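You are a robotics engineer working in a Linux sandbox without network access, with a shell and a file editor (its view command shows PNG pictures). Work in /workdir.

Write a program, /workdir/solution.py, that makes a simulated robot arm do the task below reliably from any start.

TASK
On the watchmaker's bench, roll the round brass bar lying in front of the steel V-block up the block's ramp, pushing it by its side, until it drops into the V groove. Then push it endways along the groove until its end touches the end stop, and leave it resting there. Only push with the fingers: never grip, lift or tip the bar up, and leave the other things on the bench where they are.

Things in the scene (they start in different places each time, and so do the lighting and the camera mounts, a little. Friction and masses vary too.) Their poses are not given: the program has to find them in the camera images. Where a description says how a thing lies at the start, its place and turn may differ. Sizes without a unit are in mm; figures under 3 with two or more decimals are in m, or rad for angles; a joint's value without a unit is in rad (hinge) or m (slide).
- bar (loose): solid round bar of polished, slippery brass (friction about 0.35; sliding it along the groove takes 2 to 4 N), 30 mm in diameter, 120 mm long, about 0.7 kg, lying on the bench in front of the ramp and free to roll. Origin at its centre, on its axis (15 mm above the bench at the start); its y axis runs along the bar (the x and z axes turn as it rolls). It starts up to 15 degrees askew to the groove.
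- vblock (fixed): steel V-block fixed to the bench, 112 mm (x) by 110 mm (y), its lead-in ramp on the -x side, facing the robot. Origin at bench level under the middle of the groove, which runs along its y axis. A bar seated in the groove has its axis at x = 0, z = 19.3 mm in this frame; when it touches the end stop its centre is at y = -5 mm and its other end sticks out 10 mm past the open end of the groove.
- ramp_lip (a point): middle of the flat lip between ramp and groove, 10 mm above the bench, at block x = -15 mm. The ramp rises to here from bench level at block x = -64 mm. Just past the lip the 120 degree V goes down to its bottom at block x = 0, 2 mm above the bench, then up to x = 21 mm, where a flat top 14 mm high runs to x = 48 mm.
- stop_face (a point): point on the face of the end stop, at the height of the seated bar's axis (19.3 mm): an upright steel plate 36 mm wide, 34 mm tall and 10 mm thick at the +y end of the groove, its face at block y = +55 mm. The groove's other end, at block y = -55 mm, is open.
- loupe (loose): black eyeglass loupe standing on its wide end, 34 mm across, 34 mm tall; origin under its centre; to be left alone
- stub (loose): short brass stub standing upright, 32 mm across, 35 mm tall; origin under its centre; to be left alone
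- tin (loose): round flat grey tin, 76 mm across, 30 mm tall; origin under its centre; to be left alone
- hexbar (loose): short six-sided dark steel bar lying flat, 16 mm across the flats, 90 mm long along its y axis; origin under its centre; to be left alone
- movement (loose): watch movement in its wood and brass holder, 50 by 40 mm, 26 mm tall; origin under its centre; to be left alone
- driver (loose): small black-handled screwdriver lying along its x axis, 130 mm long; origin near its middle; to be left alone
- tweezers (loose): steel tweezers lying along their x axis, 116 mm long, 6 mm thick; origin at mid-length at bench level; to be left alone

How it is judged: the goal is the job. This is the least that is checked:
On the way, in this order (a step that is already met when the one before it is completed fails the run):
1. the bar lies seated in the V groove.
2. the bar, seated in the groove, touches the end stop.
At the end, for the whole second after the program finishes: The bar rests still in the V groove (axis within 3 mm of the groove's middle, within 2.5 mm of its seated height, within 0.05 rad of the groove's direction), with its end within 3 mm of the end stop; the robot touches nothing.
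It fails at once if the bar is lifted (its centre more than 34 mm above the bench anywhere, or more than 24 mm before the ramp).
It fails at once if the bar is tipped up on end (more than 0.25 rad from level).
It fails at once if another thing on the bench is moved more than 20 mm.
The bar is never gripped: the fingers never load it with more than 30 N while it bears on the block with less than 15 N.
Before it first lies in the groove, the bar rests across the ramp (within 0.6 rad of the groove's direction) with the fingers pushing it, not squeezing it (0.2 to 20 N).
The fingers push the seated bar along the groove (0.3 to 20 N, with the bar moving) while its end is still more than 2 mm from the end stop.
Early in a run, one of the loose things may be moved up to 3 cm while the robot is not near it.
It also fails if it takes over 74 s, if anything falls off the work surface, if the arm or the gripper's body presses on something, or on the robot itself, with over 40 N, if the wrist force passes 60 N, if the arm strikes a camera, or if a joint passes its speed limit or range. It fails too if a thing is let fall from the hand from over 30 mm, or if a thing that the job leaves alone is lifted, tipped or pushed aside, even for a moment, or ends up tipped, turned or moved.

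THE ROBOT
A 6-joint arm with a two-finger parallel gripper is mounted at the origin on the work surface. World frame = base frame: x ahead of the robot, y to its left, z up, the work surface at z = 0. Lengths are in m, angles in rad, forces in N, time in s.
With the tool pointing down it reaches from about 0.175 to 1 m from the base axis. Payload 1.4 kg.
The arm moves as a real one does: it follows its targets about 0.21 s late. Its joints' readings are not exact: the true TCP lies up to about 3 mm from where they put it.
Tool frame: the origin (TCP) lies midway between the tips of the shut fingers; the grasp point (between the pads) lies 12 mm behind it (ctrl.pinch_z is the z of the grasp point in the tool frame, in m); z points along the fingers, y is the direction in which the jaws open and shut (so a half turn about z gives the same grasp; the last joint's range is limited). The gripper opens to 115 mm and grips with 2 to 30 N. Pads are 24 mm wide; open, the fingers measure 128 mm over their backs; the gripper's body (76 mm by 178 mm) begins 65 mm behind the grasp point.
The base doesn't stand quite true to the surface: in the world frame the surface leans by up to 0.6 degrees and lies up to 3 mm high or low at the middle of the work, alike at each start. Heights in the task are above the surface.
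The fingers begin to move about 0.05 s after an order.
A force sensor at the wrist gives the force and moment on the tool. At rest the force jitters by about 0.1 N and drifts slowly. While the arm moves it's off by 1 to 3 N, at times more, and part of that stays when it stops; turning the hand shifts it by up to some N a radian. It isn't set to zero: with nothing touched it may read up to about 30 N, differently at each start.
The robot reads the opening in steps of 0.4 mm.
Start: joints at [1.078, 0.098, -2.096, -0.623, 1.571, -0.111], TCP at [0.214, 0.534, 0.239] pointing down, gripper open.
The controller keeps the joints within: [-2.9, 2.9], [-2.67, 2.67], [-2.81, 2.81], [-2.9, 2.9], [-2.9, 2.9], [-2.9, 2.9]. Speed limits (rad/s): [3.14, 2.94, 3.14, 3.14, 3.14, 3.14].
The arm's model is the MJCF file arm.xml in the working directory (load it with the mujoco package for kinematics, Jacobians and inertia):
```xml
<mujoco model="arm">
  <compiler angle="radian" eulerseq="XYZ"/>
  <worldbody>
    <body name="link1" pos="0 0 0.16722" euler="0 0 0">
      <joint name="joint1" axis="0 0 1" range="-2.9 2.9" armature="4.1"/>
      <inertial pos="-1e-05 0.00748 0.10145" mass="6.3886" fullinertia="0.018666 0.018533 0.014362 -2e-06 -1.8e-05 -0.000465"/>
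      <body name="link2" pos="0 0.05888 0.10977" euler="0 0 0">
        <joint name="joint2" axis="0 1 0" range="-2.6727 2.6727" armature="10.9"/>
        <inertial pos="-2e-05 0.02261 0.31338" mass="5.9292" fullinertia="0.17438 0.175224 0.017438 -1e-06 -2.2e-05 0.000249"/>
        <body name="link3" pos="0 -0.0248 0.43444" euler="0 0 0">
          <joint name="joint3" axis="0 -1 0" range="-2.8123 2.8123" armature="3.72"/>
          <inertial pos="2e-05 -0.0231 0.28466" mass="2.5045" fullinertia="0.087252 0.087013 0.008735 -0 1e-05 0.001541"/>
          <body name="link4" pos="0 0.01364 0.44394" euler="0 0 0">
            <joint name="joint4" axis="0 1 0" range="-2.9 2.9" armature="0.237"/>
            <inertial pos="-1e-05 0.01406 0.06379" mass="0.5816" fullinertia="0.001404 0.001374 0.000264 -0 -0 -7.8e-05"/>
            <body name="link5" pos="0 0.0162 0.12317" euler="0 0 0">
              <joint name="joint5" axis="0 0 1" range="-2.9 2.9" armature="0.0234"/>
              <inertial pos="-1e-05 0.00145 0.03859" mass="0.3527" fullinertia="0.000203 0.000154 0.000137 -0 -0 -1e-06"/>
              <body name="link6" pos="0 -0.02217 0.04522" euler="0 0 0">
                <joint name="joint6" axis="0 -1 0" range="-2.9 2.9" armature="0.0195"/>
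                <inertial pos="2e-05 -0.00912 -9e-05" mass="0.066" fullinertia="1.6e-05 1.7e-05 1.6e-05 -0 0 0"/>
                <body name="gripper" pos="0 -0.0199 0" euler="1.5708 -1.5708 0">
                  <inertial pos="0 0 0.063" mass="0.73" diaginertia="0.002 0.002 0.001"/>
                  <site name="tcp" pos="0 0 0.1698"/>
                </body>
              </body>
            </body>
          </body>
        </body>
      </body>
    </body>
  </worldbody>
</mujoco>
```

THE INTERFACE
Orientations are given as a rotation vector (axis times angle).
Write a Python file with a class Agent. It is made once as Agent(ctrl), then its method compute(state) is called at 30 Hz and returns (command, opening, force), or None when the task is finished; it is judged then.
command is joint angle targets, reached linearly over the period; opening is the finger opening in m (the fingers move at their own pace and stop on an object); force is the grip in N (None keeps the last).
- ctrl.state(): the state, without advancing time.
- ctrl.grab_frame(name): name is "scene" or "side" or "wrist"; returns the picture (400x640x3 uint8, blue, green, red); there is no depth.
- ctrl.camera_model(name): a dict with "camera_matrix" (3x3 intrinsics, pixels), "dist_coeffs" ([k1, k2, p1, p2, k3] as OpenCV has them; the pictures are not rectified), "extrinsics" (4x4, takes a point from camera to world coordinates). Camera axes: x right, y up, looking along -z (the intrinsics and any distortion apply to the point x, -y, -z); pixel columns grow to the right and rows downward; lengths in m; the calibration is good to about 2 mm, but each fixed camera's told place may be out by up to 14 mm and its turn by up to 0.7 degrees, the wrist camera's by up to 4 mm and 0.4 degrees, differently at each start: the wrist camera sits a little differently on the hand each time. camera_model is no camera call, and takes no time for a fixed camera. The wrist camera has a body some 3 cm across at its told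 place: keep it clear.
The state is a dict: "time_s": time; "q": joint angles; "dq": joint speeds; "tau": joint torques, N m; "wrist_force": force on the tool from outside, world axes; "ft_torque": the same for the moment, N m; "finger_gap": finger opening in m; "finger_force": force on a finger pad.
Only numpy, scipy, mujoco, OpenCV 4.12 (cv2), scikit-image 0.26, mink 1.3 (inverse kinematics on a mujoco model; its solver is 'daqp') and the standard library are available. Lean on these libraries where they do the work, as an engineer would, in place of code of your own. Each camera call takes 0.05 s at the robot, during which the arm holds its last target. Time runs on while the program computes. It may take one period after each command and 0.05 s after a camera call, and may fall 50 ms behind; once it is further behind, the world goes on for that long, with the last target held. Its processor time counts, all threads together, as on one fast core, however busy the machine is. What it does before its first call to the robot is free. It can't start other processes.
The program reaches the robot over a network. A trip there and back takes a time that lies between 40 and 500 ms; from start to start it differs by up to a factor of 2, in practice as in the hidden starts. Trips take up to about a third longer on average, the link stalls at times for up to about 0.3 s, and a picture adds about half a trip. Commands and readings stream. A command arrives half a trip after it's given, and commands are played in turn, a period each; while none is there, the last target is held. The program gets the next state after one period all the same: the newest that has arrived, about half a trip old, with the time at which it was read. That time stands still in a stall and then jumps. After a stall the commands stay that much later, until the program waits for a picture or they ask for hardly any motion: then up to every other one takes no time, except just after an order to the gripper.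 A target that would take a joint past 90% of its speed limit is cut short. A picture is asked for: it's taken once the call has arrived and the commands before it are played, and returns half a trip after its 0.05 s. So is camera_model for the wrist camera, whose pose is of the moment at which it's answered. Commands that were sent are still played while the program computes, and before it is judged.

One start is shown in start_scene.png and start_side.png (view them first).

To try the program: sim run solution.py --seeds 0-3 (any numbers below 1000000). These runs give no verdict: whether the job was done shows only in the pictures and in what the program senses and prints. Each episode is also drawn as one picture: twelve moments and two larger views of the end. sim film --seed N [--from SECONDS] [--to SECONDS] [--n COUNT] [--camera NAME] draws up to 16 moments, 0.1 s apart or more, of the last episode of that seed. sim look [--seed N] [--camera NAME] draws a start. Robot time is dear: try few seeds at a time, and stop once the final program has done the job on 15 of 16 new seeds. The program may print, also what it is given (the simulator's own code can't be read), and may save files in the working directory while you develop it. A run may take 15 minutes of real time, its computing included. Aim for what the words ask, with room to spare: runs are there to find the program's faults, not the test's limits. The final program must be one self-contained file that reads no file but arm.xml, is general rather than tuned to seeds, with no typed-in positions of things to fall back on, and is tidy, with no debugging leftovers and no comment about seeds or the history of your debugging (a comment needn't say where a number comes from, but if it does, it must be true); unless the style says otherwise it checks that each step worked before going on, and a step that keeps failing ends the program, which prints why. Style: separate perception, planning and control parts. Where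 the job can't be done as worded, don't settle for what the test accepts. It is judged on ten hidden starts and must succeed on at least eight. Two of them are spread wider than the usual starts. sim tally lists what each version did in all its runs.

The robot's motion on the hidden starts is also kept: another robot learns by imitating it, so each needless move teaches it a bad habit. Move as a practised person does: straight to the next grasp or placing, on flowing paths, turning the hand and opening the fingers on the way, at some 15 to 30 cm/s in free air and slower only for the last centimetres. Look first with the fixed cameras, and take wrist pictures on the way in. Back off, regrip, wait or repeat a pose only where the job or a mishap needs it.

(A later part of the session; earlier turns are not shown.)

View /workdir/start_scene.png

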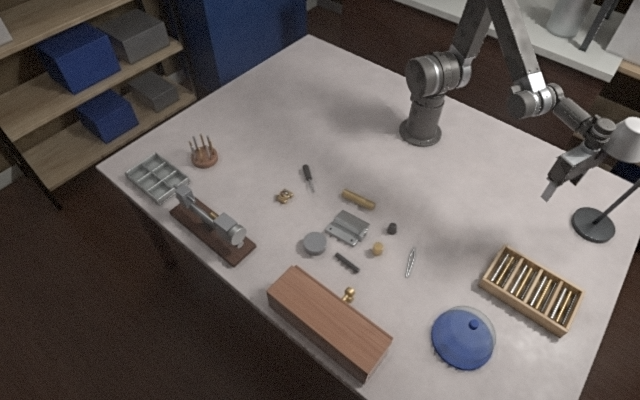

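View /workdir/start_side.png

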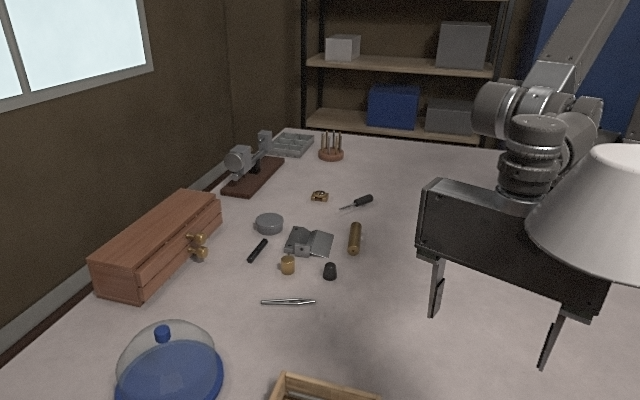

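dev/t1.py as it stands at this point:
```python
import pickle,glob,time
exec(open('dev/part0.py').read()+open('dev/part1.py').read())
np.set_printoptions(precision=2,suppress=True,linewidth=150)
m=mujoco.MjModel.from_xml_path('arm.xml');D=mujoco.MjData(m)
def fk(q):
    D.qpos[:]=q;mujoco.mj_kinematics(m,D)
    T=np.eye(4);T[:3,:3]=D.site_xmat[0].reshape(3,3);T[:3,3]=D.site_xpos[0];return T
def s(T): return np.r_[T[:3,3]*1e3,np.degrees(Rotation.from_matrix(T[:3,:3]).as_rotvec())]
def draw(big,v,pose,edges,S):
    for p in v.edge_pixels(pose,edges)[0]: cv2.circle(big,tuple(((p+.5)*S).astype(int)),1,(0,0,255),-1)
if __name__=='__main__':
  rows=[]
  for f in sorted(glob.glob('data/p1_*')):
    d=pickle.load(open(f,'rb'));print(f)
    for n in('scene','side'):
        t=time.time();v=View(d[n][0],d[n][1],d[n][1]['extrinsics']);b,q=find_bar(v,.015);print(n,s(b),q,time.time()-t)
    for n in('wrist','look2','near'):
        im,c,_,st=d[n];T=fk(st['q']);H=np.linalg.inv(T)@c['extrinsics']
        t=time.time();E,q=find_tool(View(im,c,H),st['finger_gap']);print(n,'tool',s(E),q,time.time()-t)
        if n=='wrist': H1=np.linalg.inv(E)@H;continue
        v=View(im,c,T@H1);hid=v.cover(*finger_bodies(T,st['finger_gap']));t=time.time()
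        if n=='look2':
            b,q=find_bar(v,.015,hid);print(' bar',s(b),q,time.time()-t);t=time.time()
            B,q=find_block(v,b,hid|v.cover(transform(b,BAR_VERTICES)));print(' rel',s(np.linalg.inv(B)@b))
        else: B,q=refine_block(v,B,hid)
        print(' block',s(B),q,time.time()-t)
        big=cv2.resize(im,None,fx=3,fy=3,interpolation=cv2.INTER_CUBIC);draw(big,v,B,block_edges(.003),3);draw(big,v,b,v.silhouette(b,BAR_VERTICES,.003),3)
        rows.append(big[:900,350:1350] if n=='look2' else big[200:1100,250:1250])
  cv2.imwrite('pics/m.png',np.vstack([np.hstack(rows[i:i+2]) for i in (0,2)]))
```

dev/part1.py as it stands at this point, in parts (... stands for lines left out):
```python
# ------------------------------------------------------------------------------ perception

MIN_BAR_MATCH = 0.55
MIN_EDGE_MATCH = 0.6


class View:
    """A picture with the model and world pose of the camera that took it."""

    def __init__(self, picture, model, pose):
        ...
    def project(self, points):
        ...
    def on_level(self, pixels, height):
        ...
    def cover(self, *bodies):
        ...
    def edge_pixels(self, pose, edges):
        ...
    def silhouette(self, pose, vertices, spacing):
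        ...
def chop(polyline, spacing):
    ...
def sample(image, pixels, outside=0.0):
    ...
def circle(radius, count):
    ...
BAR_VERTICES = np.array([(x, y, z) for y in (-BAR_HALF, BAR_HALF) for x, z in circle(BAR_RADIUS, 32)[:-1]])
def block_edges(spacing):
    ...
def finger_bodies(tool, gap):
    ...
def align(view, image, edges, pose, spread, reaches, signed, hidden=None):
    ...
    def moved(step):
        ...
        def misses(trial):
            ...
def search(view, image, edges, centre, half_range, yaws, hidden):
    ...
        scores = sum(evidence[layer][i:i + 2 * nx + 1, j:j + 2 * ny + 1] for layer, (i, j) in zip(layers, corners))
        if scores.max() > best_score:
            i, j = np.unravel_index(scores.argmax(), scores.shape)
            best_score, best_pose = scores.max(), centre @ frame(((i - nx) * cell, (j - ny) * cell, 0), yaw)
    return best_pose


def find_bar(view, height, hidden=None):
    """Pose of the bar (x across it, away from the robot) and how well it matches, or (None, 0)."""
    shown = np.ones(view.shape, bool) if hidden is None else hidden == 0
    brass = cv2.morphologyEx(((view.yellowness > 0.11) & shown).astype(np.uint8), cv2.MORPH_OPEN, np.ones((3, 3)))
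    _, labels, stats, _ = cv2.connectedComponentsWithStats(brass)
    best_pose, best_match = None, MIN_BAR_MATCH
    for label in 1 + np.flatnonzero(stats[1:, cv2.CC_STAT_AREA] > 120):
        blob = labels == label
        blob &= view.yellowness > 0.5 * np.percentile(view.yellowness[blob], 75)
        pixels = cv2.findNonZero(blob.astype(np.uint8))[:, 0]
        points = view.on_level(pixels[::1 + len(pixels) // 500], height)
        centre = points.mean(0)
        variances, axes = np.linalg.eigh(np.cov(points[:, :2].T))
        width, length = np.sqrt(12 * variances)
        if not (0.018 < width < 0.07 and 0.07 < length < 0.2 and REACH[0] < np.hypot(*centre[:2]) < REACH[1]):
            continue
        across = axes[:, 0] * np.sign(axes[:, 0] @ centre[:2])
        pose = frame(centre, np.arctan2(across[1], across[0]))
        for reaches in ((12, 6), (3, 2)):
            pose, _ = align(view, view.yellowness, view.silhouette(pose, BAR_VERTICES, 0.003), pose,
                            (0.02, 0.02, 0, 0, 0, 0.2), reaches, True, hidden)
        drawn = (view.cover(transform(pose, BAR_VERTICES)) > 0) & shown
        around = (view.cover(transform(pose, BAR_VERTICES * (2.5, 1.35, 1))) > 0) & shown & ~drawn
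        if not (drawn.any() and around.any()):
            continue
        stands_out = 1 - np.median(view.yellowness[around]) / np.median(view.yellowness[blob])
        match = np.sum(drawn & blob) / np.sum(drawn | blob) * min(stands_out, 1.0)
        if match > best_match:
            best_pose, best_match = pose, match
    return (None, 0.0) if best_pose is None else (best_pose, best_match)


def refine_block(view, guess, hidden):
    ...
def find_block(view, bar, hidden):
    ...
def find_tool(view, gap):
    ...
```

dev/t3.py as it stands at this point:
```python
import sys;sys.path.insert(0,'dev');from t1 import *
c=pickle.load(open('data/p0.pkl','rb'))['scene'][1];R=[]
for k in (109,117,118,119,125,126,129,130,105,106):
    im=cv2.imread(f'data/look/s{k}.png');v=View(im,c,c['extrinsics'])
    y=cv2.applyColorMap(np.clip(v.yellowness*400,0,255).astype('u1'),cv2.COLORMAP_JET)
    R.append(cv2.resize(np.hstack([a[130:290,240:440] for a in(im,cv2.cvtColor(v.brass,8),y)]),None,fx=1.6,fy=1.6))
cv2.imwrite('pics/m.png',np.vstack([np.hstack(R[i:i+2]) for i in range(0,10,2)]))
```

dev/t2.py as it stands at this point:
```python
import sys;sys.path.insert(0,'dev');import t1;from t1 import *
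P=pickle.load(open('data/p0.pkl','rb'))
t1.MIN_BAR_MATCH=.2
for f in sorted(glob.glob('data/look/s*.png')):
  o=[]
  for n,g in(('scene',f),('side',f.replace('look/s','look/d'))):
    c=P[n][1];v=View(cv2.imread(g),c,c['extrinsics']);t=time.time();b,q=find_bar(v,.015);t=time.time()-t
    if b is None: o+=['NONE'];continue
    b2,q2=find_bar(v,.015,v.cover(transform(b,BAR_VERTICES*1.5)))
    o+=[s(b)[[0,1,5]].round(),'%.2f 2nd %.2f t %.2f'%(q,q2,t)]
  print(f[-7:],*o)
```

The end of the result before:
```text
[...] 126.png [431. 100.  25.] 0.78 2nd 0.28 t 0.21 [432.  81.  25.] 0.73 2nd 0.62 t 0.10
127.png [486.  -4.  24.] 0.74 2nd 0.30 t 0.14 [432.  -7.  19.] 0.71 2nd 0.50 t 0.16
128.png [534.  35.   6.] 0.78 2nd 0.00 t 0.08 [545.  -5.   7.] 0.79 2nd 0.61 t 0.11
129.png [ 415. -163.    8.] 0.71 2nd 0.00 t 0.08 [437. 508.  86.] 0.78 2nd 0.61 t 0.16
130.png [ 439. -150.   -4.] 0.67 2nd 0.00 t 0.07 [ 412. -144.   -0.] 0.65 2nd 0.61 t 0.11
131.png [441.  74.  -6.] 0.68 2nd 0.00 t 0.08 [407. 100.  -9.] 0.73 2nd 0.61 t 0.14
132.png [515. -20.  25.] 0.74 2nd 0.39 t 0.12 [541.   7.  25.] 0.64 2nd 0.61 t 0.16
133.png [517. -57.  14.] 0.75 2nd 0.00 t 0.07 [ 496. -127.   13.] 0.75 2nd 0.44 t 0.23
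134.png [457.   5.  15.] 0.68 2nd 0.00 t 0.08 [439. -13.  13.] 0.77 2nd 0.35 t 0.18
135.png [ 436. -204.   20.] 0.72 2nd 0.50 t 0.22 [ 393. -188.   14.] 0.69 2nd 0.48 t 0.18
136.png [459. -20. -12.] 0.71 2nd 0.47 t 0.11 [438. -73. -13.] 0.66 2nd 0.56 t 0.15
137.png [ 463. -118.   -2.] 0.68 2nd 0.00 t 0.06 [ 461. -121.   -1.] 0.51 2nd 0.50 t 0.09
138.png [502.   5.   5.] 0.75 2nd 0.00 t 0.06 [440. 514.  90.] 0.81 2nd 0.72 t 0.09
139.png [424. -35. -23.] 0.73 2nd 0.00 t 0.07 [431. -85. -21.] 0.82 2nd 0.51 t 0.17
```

```bash
cd /workdir; python - <<'E'
p=open('dev/part1.py').read()
p=p.replace('''def find_bar(view, height, hidden=None):
    """Pose of the bar (x across it, away from the robot) and how well it matches, or (None, 0)."""''','''def find_bars(view, height, hidden=None):
    """Things that look like the bar, best first, as (match, pose with x across it, away from the robot)."""''')
p=p.replace("    best_pose, best_match = None, MIN_BAR_MATCH\n","    found = []\n")
p=p.replace("REACH[0] < np.hypot(*centre[:2]) < REACH[1]","REACH[0] < centre[0] < REACH[1]")
p=p.replace("1 - np.median(view.yellowness[around]) /","1 - np.percentile(view.yellowness[around], 80) /")
p=p.replace("(2.5, 1.35, 1)","(3, 1.5, 1)")
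p=p.replace('''        if match > best_match:
            best_pose, best_match = pose, match
    return (None, 0.0) if best_pose is None else (best_pose, best_match)
''','''        if match > MIN_BAR_MATCH:
            found.append((match, pose))
    return sorted(found, key=lambda item: -item[0])


def locate_bar(views):
    """Rough pose of the bar from the fixed cameras; one that both agree on is preferred."""
    first, second = (find_bars(view, BAR_RADIUS) for view in views)
    options = first + [(match / 2, pose) for match, pose in second]
    for match_a, a in first:
        for match_b, b in second:
            if np.linalg.norm(a[:3, 3] - b[:3, 3]) < 0.07 and abs(yaw_of(a) - yaw_of(b)) < 0.2:
                options.append((match_a + match_b, frame((a[:3, 3] + b[:3, 3]) / 2, yaw_of(a))))
    return max(options, key=lambda item: item[0])[1] if options else None
''').replace("MIN_BAR_MATCH = 0.55","MIN_BAR_MATCH = 0.45")
open('dev/part1.py','w').write(p)
E
cat > dev/t2.py <<'E'
import sys;sys.path.insert(0,'dev');import t1;from t1 import *
P=pickle.load(open('data/p0.pkl','rb'))
t1.MIN_BAR_MATCH=.3
for f in sorted(glob.glob('data/look/s*.png')):
  V=[View(cv2.imread(g),P[n][1],P[n][1]['extrinsics']) for n,g in(('scene',f),('side',f.replace('look/s','look/d')))]
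  print(f[-7:],s(locate_bar(V))[[0,1,5]].round(),*[' | '+' '.join('%.2f(%d,%d)'%(q,*s(b)[:2]) for q,b in find_bars(v,.015)) for v in V])
E
python dev/t2.py
cat > dev/part2.py <<'E'
# -------------------------------------------------------------------------------- planning

TRAVEL_SPEED = 0.27
NEAR_SPEED = 0.15
LANDING_SPEED = 0.08
ROLL_SPEED = 0.05
RAMP_SPEED = 0.035
SLIDE_SPEED = 0.025
CREEP_SPEED = 0.002
TURN_SPEED = 0.9

LOOK_HEIGHT, LOOK_TILT = 0.16, 0.26
CLEAR_HEIGHT = 0.050
TIP_DROP = 0.007                                # the fingertips run this far below the bar's axis
STANDOFF = 0.009                                # room between the fingers and the bar on landing
ROLL_OPENING = 0.080
ROLL_LEAD = BAR_RADIUS + FINGER_HALF_WIDTH      # from the TCP to the axis of the bar it rolls
SLIDE_LEAD = BAR_HALF + FINGER_THICKNESS        # from the TCP to the centre of the bar it slides
RELEASE_X = -0.008                              # the bar's axis here is well over the lip
HOME_Y = STOP_Y - BAR_HALF                      # the bar's centre when it touches the stop
CREEP_FROM, CREEP_PAST = 0.003, 0.004


@dataclass
class Waypoint:
    """A hand pose (x, y, z, yaw, forward tilt) and the speed on the way to it."""
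    pose: np.ndarray
    speed: float


def waypoint(base, point, speed, tilt=0.0):
    """A waypoint at a point of a level frame, with the jaws along that frame's y axis."""
    return Waypoint(np.r_[transform(base, point), yaw_of(base), tilt], speed)


def time_path(start, waypoints, blend=0.4):
    """Hand poses, one a period, through the waypoints, with speeds and corners blended."""
    poses = np.array([start] + [point.pose for point in waypoints])
    steps = np.diff(poses, axis=0)
    spans = np.maximum(np.linalg.norm(steps[:, :3], axis=1) / [point.speed for point in waypoints],
                       np.abs(steps[:, 3:]).max(1) / TURN_SPEED)
    knots = np.r_[0, np.cumsum(spans + 1e-6)]
    window = np.hanning(2 * round(blend * RATE / 2) + 3)[1:-1]
    margin = len(window) // 2
    times = np.arange(1 - margin, np.ceil(knots[-1] * RATE) + margin + 1) / RATE
    straight = np.column_stack([np.interp(times, knots, column) for column in poses.T])
    return convolve1d(straight, window / window.sum(), axis=0, mode="nearest")


def plan_look(bar):
    """To just behind and above the bar, leaning so that the wrist camera also sees the block."""
    return [waypoint(bar, (-0.02, 0.005, LOOK_HEIGHT - BAR_RADIUS), TRAVEL_SPEED, LOOK_TILT)]


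def plan_roll(block, bar):
    """Down behind the bar, then on to the ramp and up it, both fingers square to the groove."""
    local = np.linalg.inv(block) @ bar
    x, y = local[:2, 3]
    slant = np.tan(yaw_of(local))
    y_ramp = y + max(RAMP_FOOT - x, 0) * slant
    behind = x - ROLL_LEAD - STANDOFF - abs(slant) * (ROLL_OPENING / 2 + FINGER_THICKNESS)
    low, high = BAR_RADIUS - TIP_DROP, LIP_Z + BAR_RADIUS - TIP_DROP
    return [waypoint(block, (behind - 0.003, y, CLEAR_HEIGHT), NEAR_SPEED),
            waypoint(block, (behind, y, low), LANDING_SPEED),
            waypoint(block, (max(RAMP_FOOT - ROLL_LEAD, behind), y_ramp, low), ROLL_SPEED),
            waypoint(block, (LIP_X - ROLL_LEAD, y_ramp, high), RAMP_SPEED),
            waypoint(block, (RELEASE_X - ROLL_LEAD, y_ramp, high), RAMP_SPEED)]


def plan_slide(block, bar_y, hand):
    """Round to the seated bar's free end, then along the groove to just short of the stop."""
    x, y, z = transform(np.linalg.inv(block), hand[:3])
    behind = bar_y - SLIDE_LEAD - STANDOFF
    tip = SEAT_Z - TIP_DROP
    return [waypoint(block, (x - 0.002, behind - 0.004, z + 0.004), 0.09),
            waypoint(block, (0, behind - 0.002, tip), LANDING_SPEED),
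            waypoint(block, (0, HOME_Y - SLIDE_LEAD - CREEP_FROM, tip), SLIDE_SPEED)]


def plan_creep(block):
    """Slowly on to a little past where the bar should meet the stop."""
    return [waypoint(block, (0, HOME_Y - SLIDE_LEAD + CREEP_PAST, SEAT_Z - TIP_DROP), CREEP_SPEED)]


def plan_withdraw(block):
    """Off the bar's end and up to where the wrist camera sees the whole bar."""
    y = HOME_Y - SLIDE_LEAD - STANDOFF
    return [waypoint(block, (0, y, SEAT_Z), LANDING_SPEED), waypoint(block, (0, y, 0.07), NEAR_SPEED)]


E
cat > dev/part3.py <<'E'
# --------------------------------------------------------------------------------- control

STOP_FORCE = 8.0
JAM_FORCE = 25.0


class Arm:
    """Plays hand paths and takes wrist pictures.  Its generators yield one command a period."""

    def __init__(self, ctrl):
        self.ctrl = ctrl
        self.model = mink.Configuration(mujoco.MjModel.from_xml_path("arm.xml"))
        self.task = mink.FrameTask("tcp", "site", position_cost=1.0, orientation_cost=1.0)
        self.state = ctrl.state()
        self.forces = deque([self.state["wrist_force"]], maxlen=3)
        self.joints = self.state["q"].copy()
        self.opening = FULL_OPENING
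        tool = self.tool(self.joints)
        self.hand = np.r_[tool[:3, 3], yaw_of(tool), 0.0]
        self.camera = ctrl.camera_model("wrist")
        self.mount = np.linalg.inv(tool) @ self.camera["extrinsics"]
        self.calibrated = False
        self.rest_force = self.force()

    def update(self, state):
        self.state = state
        self.forces.append(state["wrist_force"])

    def force(self):
        return np.mean(self.forces, 0)

    def load(self):
        """Force on the hand, less what the sensor read when it was last tared."""
        return self.force() - self.rest_force

    def tare(self):
        self.rest_force = self.force()

    def tool(self, joints):
        self.model.update(joints)
        return self.model.get_transform_frame_to_world("tcp", "site").as_matrix()

    def command(self, hand):
        turn = Rotation.from_euler("ZYX", [hand[3], -hand[4], np.pi]).as_matrix()
        self.task.set_target(mink.SE3.from_rotation_and_translation(mink.SO3.from_matrix(turn), hand[:3]))
        self.model.update(self.joints)
        for _ in range(3):
            self.model.integrate_inplace(mink.solve_ik(self.model, [self.task], 1.0, "daqp", 1e-9), 1.0)
        self.hand, self.joints = hand, self.model.q.copy()
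        return self.joints, self.opening, None

    def move(self, waypoints, blend=0.4, until=lambda: False):
        """Follow the waypoints; returns True if until() cut the move short."""
        for hand in time_path(self.hand, waypoints, blend):
            if until():
                return True
            yield self.command(hand)
        return False

    def hold(self, seconds, until=lambda: False):
        for _ in range(round(seconds * RATE)):
            if until():
                return True
            yield self.joints, self.opening, None
        return False

    def lag(self):
        return np.linalg.norm(self.tool(self.state["q"])[:3, 3] - self.hand[:3])

    def look(self):
        """A wrist view from rest, and the mask of the fingers in it."""
        for _ in range(4):
            yield from self.hold(0.25)
            picture = self.ctrl.grab_frame("wrist")
            self.update(self.ctrl.state())
            if self.lag() < 0.002:
                break
        else:
            raise Failure("the arm does not reach its target")
        tool, gap = self.tool(self.state["q"]), self.state["finger_gap"]
        view = View(picture, self.camera, self.mount)
        if not self.calibrated:
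            seen, match = find_tool(view, gap)
            if match > MIN_EDGE_MATCH:
                self.mount, self.calibrated = np.linalg.inv(seen) @ self.mount, True
        view = View(picture, self.camera, tool @ self.mount)
        return view, view.cover(*finger_bodies(tool, gap))


class Agent:
    def __init__(self, ctrl):
        self.ctrl = ctrl
        self.arm = Arm(ctrl)
        self.steps = self.job()

    def compute(self, state):
        self.arm.update(state)
        try:
            return next(self.steps, None)
        except Failure as failure:
            print("stopped:", failure)
            return None

    def job(self):
        arm = self.arm
        views = []
        for name in ("scene", "side"):
            model = self.ctrl.camera_model(name)
            views.append(View(self.ctrl.grab_frame(name), model, model["extrinsics"]))
        bar = locate_bar(views)
        yield from arm.move(plan_look(bar), 0.7)
        view, hidden = yield from arm.look()
        q, bar = find_bars(view, BAR_RADIUS, hidden)[0]
        block, match = find_block(view, bar, hidden | view.cover(transform(bar, BAR_VERTICES)))
        q, bar = find_bars(view, BAR_RADIUS + block[2, 3], hidden)[0]
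        print("start", S(np.linalg.inv(block) @ bar), q, S(block), match)
        arm.opening = ROLL_OPENING
        yield from arm.move(plan_roll(block, bar))
        view, hidden = yield from arm.look()
        q, bar = find_bars(view, SEAT_Z + block[2, 3], hidden)[0]
        block, match = refine_block(view, block, hidden | view.cover(transform(bar, BAR_VERTICES)))
        q, bar = find_bars(view, SEAT_Z + block[2, 3], hidden)[0]
        local = np.linalg.inv(block) @ bar
        print("rolled", S(local), q, S(block), match)
        arm.tare()
        arm.opening = 0.0
        pressed = lambda: -arm.load() @ block[:3, 1] > STOP_FORCE
        yield from arm.move(plan_slide(block, local[1, 3], arm.hand))
        hit = (yield from arm.move(plan_creep(block), 0.0, pressed)) or (yield from arm.hold(0.7, pressed))
        self.block = block
        yield from arm.move(plan_withdraw(block), 0.3)
        view, hidden = yield from arm.look()
        q, bar = find_bars(view, SEAT_Z + block[2, 3], hidden)[0]
        block, match = refine_block(view, block, hidden | view.cover(transform(bar, BAR_VERTICES)))
        q, bar = find_bars(view, SEAT_Z + block[2, 3], hidden)[0]
        print("end", hit, S(np.linalg.inv(block) @ bar), q, S(block), match)
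E
cat > dev/tail.py <<'E'


import pickle
np.set_printoptions(precision=1, suppress=True)
def S(T): return np.r_[T[:3,3]*1e3,np.degrees(yaw_of(T))]
class _Ctrl:
    def __init__(s,c): s.c=c; s.pics=[]; s.models={}
    def state(s): return s.c.state()
    def camera_model(s,n): s.models[n]=s.c.camera_model(n); return s.models[n]
    def grab_frame(s,n):
        im=s.c.grab_frame(n); s.pics.append((n,im,s.c.state())); return im
_Agent=Agent
class Agent(_Agent):
    def __init__(s,c): s.log=[]; super().__init__(_Ctrl(c))
    def compute(s,st):
        try: c=super().compute(st)
        except Exception:
            import traceback; print(traceback.format_exc()); c=None
        s.log.append((st,s.arm.hand.copy(),s.arm.rest_force))
        if c is None:
            n='data/r_%.4f.pkl'%s.ctrl.models['scene']['extrinsics'][0,3]; print(n)
            pickle.dump(dict(log=s.log,pics=s.ctrl.pics,models=s.ctrl.models,block=getattr(s,'block',None),mount=s.arm.mount),open(n,'wb'))
        return c
E
cat dev/part[0-3].py dev/tail.py > dev/try.py; sim run dev/try.py --seeds 2
```

```text
100.png [454. 145.  -0.]  | 0.75(473,130)  | 0.70(433,158) 0.69(421,500)
101.png [487. -37.  -3.]  | 0.68(513,-40)  | 0.73(421,501) 0.65(461,-32)
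102.png [499.  51.  -4.]  | 0.75(496,54)  | 0.65(501,47)
103.png [ 429. -190.   15.]  | 0.66(442,-194)  | 0.62(431,496) 0.61(414,-184) 0.34(385,29)
104.png [438. 134. -16.]  | 0.79(439,149)  | 0.78(435,118)
105.png [449. 117.  -0.]  | 0.68(459,130)  | 0.74(438,104) 0.58(425,500)
106.png [ 458. -110.  -16.]  | 0.64(465,-110)  | 0.67(450,-109) 0.51(432,499)
107.png [448. -42.  22.]  | 0.69(446,-44)  | 0.70(448,-39) 0.60(435,497)
108.png [479. -71.   4.]  | 0.72(490,-54)  | 0.73(467,-88) 0.44(637,10)
109.png [481. 164.  -9.]  | 0.64(484,170)  | 0.72(476,156)
110.png [457.  49.   6.]  | 0.69(466,55)  | 0.70(448,43) 0.41(441,494)
111.png [448.  -4.  16.]  | 0.63(457,-7)  | 0.73(439,505) 0.68(438,0)
112.png [528.  73. -26.]  | 0.71(527,85)  | 0.75(527,61) 0.68(440,500)
113.png [ 427. -171.   -8.]  | 0.63(457,-159)  | 0.65(395,-182) 0.44(523,-85)
114.png [ 403. -225.    5.]  | 0.65(406,-213)  | 0.63(398,-236) 0.38(397,-132)
115.png [499. -72.  10.]  | 0.65(499,-71)  | 0.70(451,-125)
116.png [576. -72.  16.]  | 0.67(581,-76)  | 0.68(570,-66) 0.42(672,60)
117.png [523.  43.  -9.]  | 0.70(530,32)  | 0.77(436,518) 0.65(516,54)
118.png [440.  74.  -0.]  | 0.66(446,91)  | 0.73(433,57)
119.png [536.  23. -28.]  | 0.69(533,39)  | 0.69(538,5)
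120.png [ 453. -191.    1.]  | 0.67(452,-191)  | 0.45(593,-101)
121.png [505.  22.  -4.]  | 0.68(524,29)  | 0.68(486,14) 0.50(413,487)
122.png [ 474. -109.  -23.]  | 0.67(485,-118)  | 0.77(441,517) 0.69(461,-99) 0.33(605,70)
123.png [ 506. -215.  -16.]  | 0.69(517,-196)  | 0.77(494,-234) 0.47(685,-149)
124.png [566. -22.  11.]  | 0.66(579,-12)  | 0.68(405,501) 0.53(551,-31)
125.png [503. 100.  -1.]  | 0.68(511,122)  | 0.74(494,78)
126.png [432.  90.  25.]  | 0.74(431,100)  | 0.72(432,80) 0.43(443,495)
127.png [459.  -6.  24.]  | 0.71(486,-4)  | 0.69(432,-7)
128.png [539.  15.   6.]  | 0.76(534,34)  | 0.76(544,-4) 0.41(432,491)
129.png [ 395. -160.    8.]  | 0.68(415,-163)  | 0.75(436,507) 0.58(373,-156)
130.png [ 426. -147.   -4.]  | 0.64(439,-150)  | 0.62(412,-143) 0.51(413,489)
131.png [424.  87.  -6.]  | 0.66(440,74)  | 0.71(406,100) 0.32(411,487)
132.png [528.  -7.  25.]  | 0.71(515,-19)  | 0.62(540,6) 0.40(431,494)
133.png [517. -57.  14.]  | 0.72(516,-56)  | 0.73(496,-126) 0.42(637,-6)
134.png [448.  -4.  15.]  | 0.67(456,4)  | 0.75(438,-12)
135.png [ 415. -196.   20.]  | 0.68(435,-203)  | 0.66(393,-187) 0.34(485,38)
136.png [449. -47. -12.]  | 0.66(458,-20)  | 0.64(438,-72) 0.34(557,118)
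137.png [ 462. -120.   -2.]  | 0.66(462,-118)  | 0.49(461,-120)
138.png [502.  12.   5.]  | 0.72(501,4)  | 0.79(439,513) 0.71(502,19)
139.png [428. -60. -23.]  | 0.68(424,-35)  | 0.78(431,-84) 0.44(614,11) 0.39(504,-339)
seed 2: ran (16.67 s, 0.19 s of it while the program computed)
  peaks (forces smoothed over 0.04 s; joint_speed as a share of its limit): {'wrist_N': 10.86, 'joint_speed': 0.18}
  printed:
    start [-108.1  -28.1   15.   -12.5] 0.8995772562697651 [560.8  43.1  -0.4 -13.3] 0.8181818181818182
    rolled [  1.1 -38.8  19.3  -0.3] 0.9290818755913747 [560.2  44.4  -0.2 -12.8] 0.8201754385964912
    end True [ 1.5 -4.6 19.3 -0. ] 0.9251554066865514 [558.9  44.3  -1.  -13. ] 0.92018779342723
    data/r_1.2216.pkl
seed 2 drawn, picture: /workdir/pics/film_5_2.png
1 run
```

```bash
cd /workdir; cat > dev/t4.py <<'E'
import sys;sys.path.insert(0,'dev');from t1 import *
d=pickle.load(open(sys.argv[1],'rb'));B=np.linalg.inv(d['block'])
for st,h,f0 in d['log'][int(sys.argv[2])::int(sys.argv[3])]:
    print('%.2f'%st['time_s'],transform(B,h[:3])*1e3,transform(B,fk(st['q'])[:3,3])*1e3,B[:3,:3]@(st['wrist_force']-f0),'%.1f %.1f'%(st['finger_gap']*1e3,st['finger_force']))
E
python dev/t4.py data/r_1.2216.pkl 100 4; sim film --seed 2 --from 5 --to 16 --n 16 --camera wrist
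```

View /workdir/pics/film_5_2.png

```text
4.28 [-134.9    -8.23  118.82] [-121.8     3.05  158.15] [-0.68 -0.08  0.69] 81.5 0.0
4.41 [-140.75  -13.44  100.42] [-124.69    0.49  149.16] [-2.24 -1.01  0.2 ] 80.0 0.0
4.54 [-146.6   -18.66   82.02] [-130.22   -4.32  132.79] [-2.05 -1.16  0.32] 80.0 0.0
4.67 [-152.23  -23.71   63.88] [-135.85   -9.48  114.9 ] [-1.07 -0.98  1.28] 80.0 0.0
4.81 [-155.65  -27.     48.33] [-141.59  -14.7    96.71] [-0.49  0.42 -0.58] 80.0 0.0
4.94 [-155.87  -27.78   36.54] [-147.35  -19.87   78.47] [-0.65 -1.26 -0.23] 80.0 0.0
5.08 [-155.12  -27.8    25.89] [-152.99  -24.52   60.93] [-0.76 -0.85 -0.91] 80.0 0.0
5.21 [-154.12  -27.85   15.7 ] [-155.75  -27.16   46.41] [-1.1  -1.69 -0.91] 80.0 0.0
5.35 [-151.06  -28.28    9.27] [-156.16  -28.07   33.72] [-1.4  -0.74 -0.17] 80.0 0.0
5.48 [-145.25  -29.22    7.85] [-155.84  -28.32   22.76] [-1.72 -0.43 -0.15] 80.0 0.0
5.61 [-138.68  -30.3     7.84] [-154.83  -28.62   13.86] [-1.42 -0.64  0.02] 80.0 0.0
5.74 [-132.1   -31.38    7.84] [-150.69  -28.99    9.01] [-0.71 -1.16  0.12] 80.0 0.0
5.88 [-125.52  -32.45    7.84] [-143.6   -29.48    8.78] [-2.15 -1.58  0.86] 80.0 0.7
6.02 [-118.94  -33.53    7.84] [-136.56  -30.44    8.86] [-1.65 -0.75 -0.04] 80.0 0.2
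6.14 [-112.37  -34.61    7.84] [-130.34  -31.43    8.62] [-1.32 -1.05 -0.12] 80.0 0.0
6.28 [-105.79  -35.69    7.84] [-124.12  -32.57    8.18] [-0.85 -1.95 -0.33] 80.0 0.0
6.41 [-99.21 -36.77   7.84] [-117.76  -33.67    7.96] [-1.38 -1.17 -0.3 ] 80.0 0.0
6.55 [-92.89 -37.72   7.96] [-110.97  -34.82    7.81] [-2.42 -0.56  0.2 ] 80.0 1.0
6.67 [-87.5  -38.18   8.51] [-105.14  -35.91    7.64] [-2.7  -1.55 -0.08] 80.0 0.7
6.81 [-82.83 -38.27   9.4 ] [-98.34 -36.91   7.79] [-1.16 -0.95  1.23] 80.0 0.6
6.94 [-78.26 -38.31  10.33] [-92.24 -37.71   8.04] [-2.2  -1.18  0.74] 80.0 0.6
7.08 [-73.69 -38.36  11.27] [-87.88 -38.01   8.3 ] [-6.46 -0.83  2.59] 80.0 2.7
7.21 [-69.11 -38.4   12.2 ] [-83.18 -38.1    9.21] [-6.42 -0.8   3.37] 80.0 2.6
7.35 [-64.54 -38.44  13.13] [-78.11 -38.14  10.26] [-6.93 -0.56  2.83] 80.0 2.5
7.47 [-59.97 -38.48  14.06] [-73.8  -38.18  11.17] [-6.36 -1.4   3.18] 80.0 2.5
7.61 [-55.4  -38.52  15.  ] [-69.24 -38.23  12.07] [-5.77 -1.06  3.86] 80.0 2.6
7.74 [-50.83 -38.57  15.93] [-64.67 -38.27  12.99] [-6.21 -1.07  2.74] 80.0 2.6
7.88 [-46.25 -38.61  16.86] [-59.81 -38.31  13.98] [-6.5  -1.84  3.09] 80.0 2.5
8.02 [-41.66 -38.65  17.57] [-55.24 -38.35  14.91] [-6.14 -1.16  3.48] 80.0 2.5
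8.15 [-37.34 -38.69  17.82] [-50.67 -38.39  15.84] [-5.97 -1.42  3.27] 80.0 2.5
8.28 [-34.9  -38.71  17.84] [-46.36 -38.43  16.66] [-6.39 -1.32  2.86] 80.0 2.4
8.42 [-34.49 -38.72  17.84] [-40.61 -38.5   17.76] [-0.39 -1.3  -0.17] 80.0 0.0
8.54 [-34.49 -38.72  17.84] [-36.35 -38.61  18.21] [-0.79 -0.86 -0.21] 80.0 0.0
8.68 [-34.49 -38.72  17.84] [-35.07 -38.74  17.86] [-0.98 -1.02 -0.04] 80.0 0.0
9.07 [-34.5  -39.11  17.86] [-34.55 -38.71  17.87] [ 0.22 -0.16  0.1 ] 80.0 0.0
9.19 [-34.61 -43.51  18.08] [-34.51 -38.71  17.89] [0.28 0.04 0.14] 79.6 0.0
9.33 [-34.86 -53.71  18.59] [-34.46 -38.85  17.89] [0.09 0.04 0.01] 61.5 0.0
9.47 [-35.17 -65.67  19.19] [-34.1  -40.72  17.84] [0.29 0.54 0.27] 40.4 0.0
9.59 [-35.47 -77.66  19.79] [-34.72 -46.6   17.35] [ 0.22 -0.03 -0.08] 20.8 0.0
9.72 [-35.77 -89.64  20.4 ] [-35.25 -56.66  18.03] [ 0.75 -0.24  0.  ] 2.7 0.0
9.87 [ -36.06 -101.61   21.  ] [-35.22 -68.88  19.2 ] [-0.08  0.41 -0.14] 0.4 0.0
9.99 [ -35.21 -112.23   21.24] [-35.38 -79.94  19.91] [-0.44  0.59  1.03] 0.4 0.0
10.13 [ -29.59 -117.2    20.  ] [-35.73 -92.52  20.52] [ 0.35 -0.44  0.3 ] 0.4 0.0
10.26 [ -19.89 -117.36   17.5 ] [ -35.73 -103.24   20.99] [ 0.1  -0.55  0.56] 0.4 0.0
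10.39 [  -9.76 -116.75   14.85] [ -33.6  -111.94   21.31] [-0.75  0.1   0.57] 0.4 0.0
10.53 [  -2.34 -115.41   12.91] [ -26.63 -115.81   20.21] [-0.12  0.39  0.04] 0.4 0.0
10.66 [  -0.08 -112.68   12.32] [ -17.17 -116.55   17.33] [ 0.65  0.81 -0.4 ] 0.4 0.0
10.79 [  -0.   -109.37   12.3 ] [  -8.47 -116.64   14.42] [ 0.02 -0.32  0.21] 0.4 0.0
10.93 [   0.   -106.04   12.3 ] [  -2.92 -115.07   12.81] [ 0.44 -0.38  0.5 ] 0.4 0.0
11.06 [   0.  -102.7   12.3] [  -1.09 -112.11   12.4 ] [ 0.01 -0.02  0.35] 0.4 0.0
11.19 [  0.   -99.37  12.3 ] [  -0.53 -108.77   12.49] [-0.11 -0.19  0.68] 0.4 0.0
11.32 [  0.   -96.04  12.3 ] [  -0.18 -106.01   12.53] [-0.8  -3.05  0.99] 0.4 1.3
11.46 [  0.  -92.7  12.3] [   0.03 -102.69   12.49] [-0.48 -2.72  1.46] 0.4 1.4
11.59 [  0.   -89.37  12.3 ] [  0.15 -99.17  12.48] [ 0.02 -2.51  1.08] 0.4 1.5
11.73 [  0.   -86.04  12.3 ] [  0.2  -95.47  12.48] [ 0.11 -2.66  1.93] 0.4 1.5
11.86 [  0.  -82.7  12.3] [  0.23 -92.28  12.49] [ 0.22 -3.22  2.28] 0.4 1.6
12.00 [  0.   -79.37  12.3 ] [  0.26 -88.7   12.5 ] [ 0.56 -3.45  2.85] 0.4 1.7
12.12 [  0.   -76.33  12.3 ] [  0.25 -85.55  12.49] [ 0.64 -3.16  1.8 ] 0.4 1.7
12.26 [  0.   -74.73  12.3 ] [  0.16 -82.19  12.41] [ 0.82 -3.59  2.41] 0.4 1.7
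12.40 [  0.  -74.5  12.3] [  0.07 -78.73  12.34] [ 0.42 -2.96  2.88] 0.4 1.7
12.53 [  0.   -74.23  12.3 ] [  0.04 -76.22  12.32] [ 0.61 -3.38  2.18] 0.4 1.7
12.66 [  0.   -73.97  12.3 ] [  0.02 -75.07  12.32] [ 0.51 -3.5   2.76] 0.4 1.7
12.79 [  0.  -73.7  12.3] [  0.02 -74.61  12.32] [ 0.33 -3.41  2.64] 0.4 1.7
12.93 [  0.   -73.43  12.3 ] [  0.02 -74.29  12.31] [ 0.21 -3.82  2.72] 0.4 1.7
13.06 [  0.   -73.17  12.3 ] [  0.01 -74.    12.3 ] [ 0.61 -3.38  2.55] 0.4 1.7
13.19 [  0.  -72.9  12.3] [  0.   -73.69  12.3 ] [ 0.44 -3.67  2.41] 0.4 1.7
13.33 [  0.   -72.63  12.3 ] [  0.   -73.39  12.3 ] [ 0.23 -3.49  2.7 ] 0.4 1.7
13.46 [  0.   -72.37  12.3 ] [  0.01 -73.19  12.31] [ 0.17 -5.01  3.03] 0.4 2.4
13.59 [  0.  -72.1  12.3] [  0.01 -73.19  12.31] [-0.33 -6.1   3.14] 0.4 2.8
13.72 [  0.   -71.83  12.3 ] [  0.02 -73.18  12.31] [-0.23 -6.67  3.41] 0.4 3.3
13.86 [  0.   -71.57  12.3 ] [  0.02 -73.18  12.31] [-0.23 -7.72  3.73] 0.4 3.8
13.99 [  0.   -71.66  12.47] [  0.03 -73.17  12.31] [-0.51 -8.27  4.14] 0.4 4.2
14.12 [  0.   -75.71  16.01] [  0.03 -73.17  12.31] [-0.76 -9.51  4.11] 0.4 4.7
14.27 [  0.   -80.14  28.4 ] [  0.03 -73.17  12.31] [-0.78 -9.56  4.89] 0.4 4.9
14.39 [  0.   -80.5   47.82] [ -0.26 -73.22  12.5 ] [ 2.15 -4.48 -1.21] 0.4 2.1
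14.53 [  0.   -80.5   65.06] [ -1.48 -75.5   17.87] [-0.68 -0.21 -1.43] 0.4 0.0
14.66 [  0.   -80.5   69.96] [ -1.09 -78.24  32.07] [-0.04  1.46  0.86] 0.4 0.0
14.79 [  0.  -80.5  70. ] [  0.26 -79.13  51.36] [-0.67 -0.24  0.68] 0.4 0.0
14.93 [  0.  -80.5  70. ] [  1.3  -79.49  66.14] [-0.43  0.22  0.09] 0.4 0.0
picture: /workdir/pics/part_0_2.png
```

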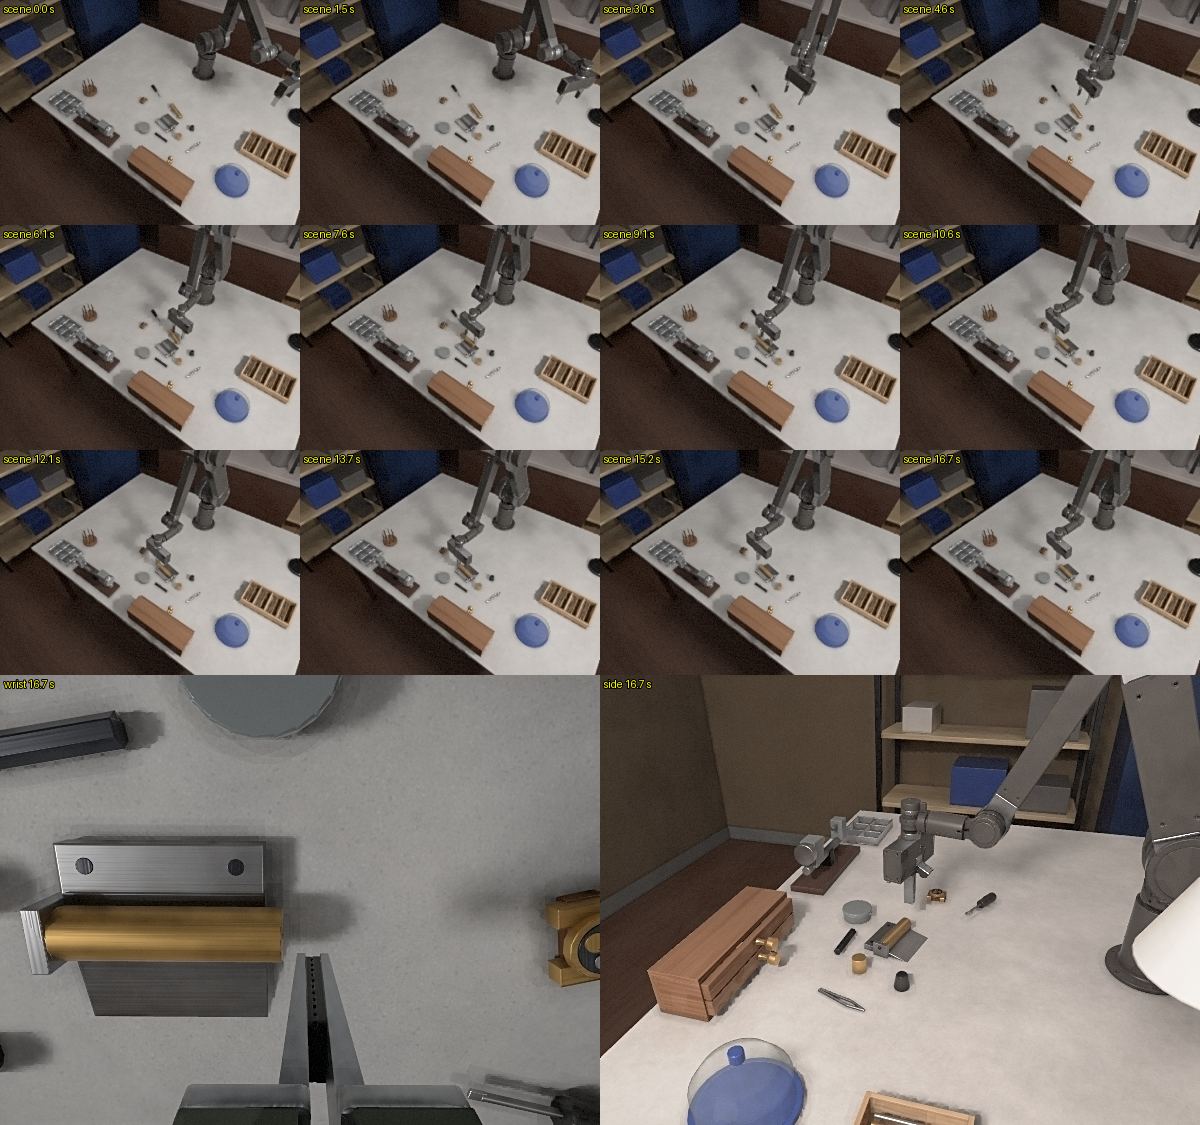

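```bash
cd /workdir; cat > dev/exp.py <<'E'

def tilted(block,x,y,tilt,speed,clear=0.005):
    surf=np.clip((x-RAMP_FOOT+.0015)*.204,0,.0105)
    fwd=np.array([np.cos(tilt),0,np.sin(tilt)]);down=np.array([np.sin(tilt),0,-np.cos(tilt)])
    p=np.array([x,y,surf+.015])-ROLL_LEAD*fwd+down*(0.007 if tilt==0 else 0.003)
    return waypoint(block,p,speed,tilt)
def job(self):
        arm = self.arm
        views = []
        for name in ("scene", "side"):
            model = self.ctrl.camera_model(name)
            views.append(View(self.ctrl.grab_frame(name), model, model["extrinsics"]))
        bar = locate_bar(views)
        yield from arm.move(plan_look(bar), 0.7)
        view, hidden = yield from arm.look()
        q, bar = find_bars(view, BAR_RADIUS, hidden)[0]
        block, match = find_block(view, bar, hidden | view.cover(transform(bar, BAR_VERTICES)))
        self.block=block
        print("start", S(np.linalg.inv(block) @ bar), q, S(block), match)
        arm.opening = ROLL_OPENING
        w=plan_roll(block, bar);y=transform(np.linalg.inv(block),w[2].pose[:3])[1]
        yield from arm.move(w[:2]); yield from arm.hold(.6); arm.tare()
        yield from arm.move(w[2:3])
        for x in np.arange(-.060,-.0175,.002):
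            tilt=0 if x<-.045 else .2 if x<-.031 else .38
            yield from arm.move([tilted(block,x,y,tilt,.02)],.1)
            yield from arm.look()
_Agent.job=job
E
cat dev/part[0-3].py dev/tail.py dev/exp.py > dev/try2.py; sim run dev/try2.py --seeds 3
cat > dev/t5.py <<'E'
import sys;sys.path.insert(0,'dev');from t1 import *
from scipy.ndimage import gaussian_filter1d as g
d=pickle.load(open(sys.argv[1],'rb'));B=d['block'];Bi=np.linalg.inv(B);rows=[];f0=d['log'][-1][2]
for n,im,st in d['pics'][3:]:
    T=fk(st['q']);v=View(im,d['models']['wrist'],T@d['mount']);hid=v.cover(*finger_bodies(T,st['finger_gap']))
    x=transform(Bi,T[:3,3])[0]+.027;b=find_bars(v,B[2,3]+.015+max(0,x+.0655)*.204,hid)[0][1]
    a=np.radians(np.arange(-30,85,.25));yy=np.linspace(-.03,.03,60)
    P=np.stack(np.broadcast_arrays(.015*np.sin(a)[:,None],yy[None],.015*np.cos(a)[:,None]),-1)
    r=sample(np.log(im[...,1:].mean(2)+5),v.project(transform(b,P))).mean(1);r=r-g(r,20);rows.append(r)
    print(s(Bi@b)[[0,1,5]],Bi[:3,:3]@(st['wrist_force']-f0),'tool',T[:3,:3].T@(st['wrist_force']-f0),st['finger_force'])
cv2.imwrite('pics/m.png',cv2.resize(np.clip(128+np.array(rows)*2500,0,255).astype('u1'),None,fx=2,fy=30,interpolation=0))
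E
python dev/t5.py data/r_1.2234.pkl
```

View /workdir/pics/m.png

```text
seed 3: ran (27.75 s, 0.15 s of it while the program computed)
  peaks (forces smoothed over 0.04 s; joint_speed as a share of its limit): {'wrist_N': 6.21, 'joint_speed': 0.36}
  printed:
    start [-122.4  -34.3   15.1   -9.3] 0.8891915207682939 [608.9  11.9  -0.1   2.1] 0.8426573426573427
    data/r_1.2234.pkl
seed 3 drawn, picture: /workdir/pics/film_6_3.png
1 run
[-61.4  -42.42  -0.76] [-5.63  0.22  2.64] tool [-5.63 -0.22 -2.64] 2.522091753780842
[-60.03 -42.17  -0.06] [-4.89  0.13  2.59] tool [-4.89 -0.13 -2.59] 2.4951400235295296
[-57.74 -42.29  -0.37] [-5.16 -0.22  2.59] tool [-5.16  0.22 -2.59] 2.4937408044934273
[-55.82 -42.22  -0.27] [-5.25  0.07  2.32] tool [-5.25 -0.07 -2.32] 2.5068313255906105
[-53.76 -42.23  -0.39] [-5.28 -0.43  2.58] tool [-5.28  0.43 -2.58] 2.5141335278749466
[-51.95 -42.13  -0.08] [-5.27 -0.13  2.47] tool [-5.27  0.13 -2.47] 2.51309160143137
[-49.92 -42.16  -0.16] [-5.15  0.    2.56] tool [-5.15 -0.   -2.56] 2.516401782631874
[-47.96 -42.1   -0.08] [-5.49 -0.    2.45] tool [-5.49  0.   -2.45] 2.513725496828556
[-44.75 -42.3    0.12] [-0.82 -0.21 -0.87] tool [-0.98  0.21  0.7 ] 0.5238275835290551
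[-44.04 -41.95   0.1 ] [-5.25  0.72  1.94] tool [-4.76 -0.72 -2.94] 2.196306663681753
[-41.81 -41.8    0.02] [-5.1  -0.09  2.36] tool [-4.53  0.1  -3.32] 2.3020079161506146
[-39.51 -41.79  -0.35] [-5.06 -0.49  2.13] tool [-4.53  0.49 -3.09] 2.2659765124262776
[-38.08 -41.9    0.03] [-5.17 -0.36  2.41] tool [-4.59  0.36 -3.39] 2.3197176307439804
[-36.12 -41.81   0.08] [-5.01 -0.46  2.08] tool [-4.5   0.46 -3.03] 2.32460780069232
[-34.16 -41.88   0.19] [-5.45 -0.09  1.79] tool [-4.99  0.09 -2.84] 2.323003727942705
[-30.98 -42.28   0.05] [-2.54  0.43 -0.03] tool [-2.37 -0.43 -0.91] 0.9644807071890682
[-30.29 -41.52   0.2 ] [-4.16  0.74  0.94] tool [-3.52 -0.74 -2.42] 1.6355803795158863
[-27.47 -42.04  -0.32] [-3.45 -0.39  0.55] tool [-3.    0.39 -1.79] 1.6145784175023437
[-25.91 -41.37   0.26] [-4.24  0.09  1.24] tool [-3.48 -0.09 -2.73] 1.647944636642933
[-23.92 -41.38   0.25] [-4.22 -0.07  0.91] tool [-3.58  0.07 -2.41] 1.6223839111626148
[-21.31 -41.7   -0.42] [-4.15 -0.07  0.9 ] tool [-3.52  0.07 -2.37] 1.6529554361477494
[-19.55 -41.48   0.24] [-2.5   0.18  0.33] tool [-2.2  -0.18 -1.24] 1.0343303931585979
```

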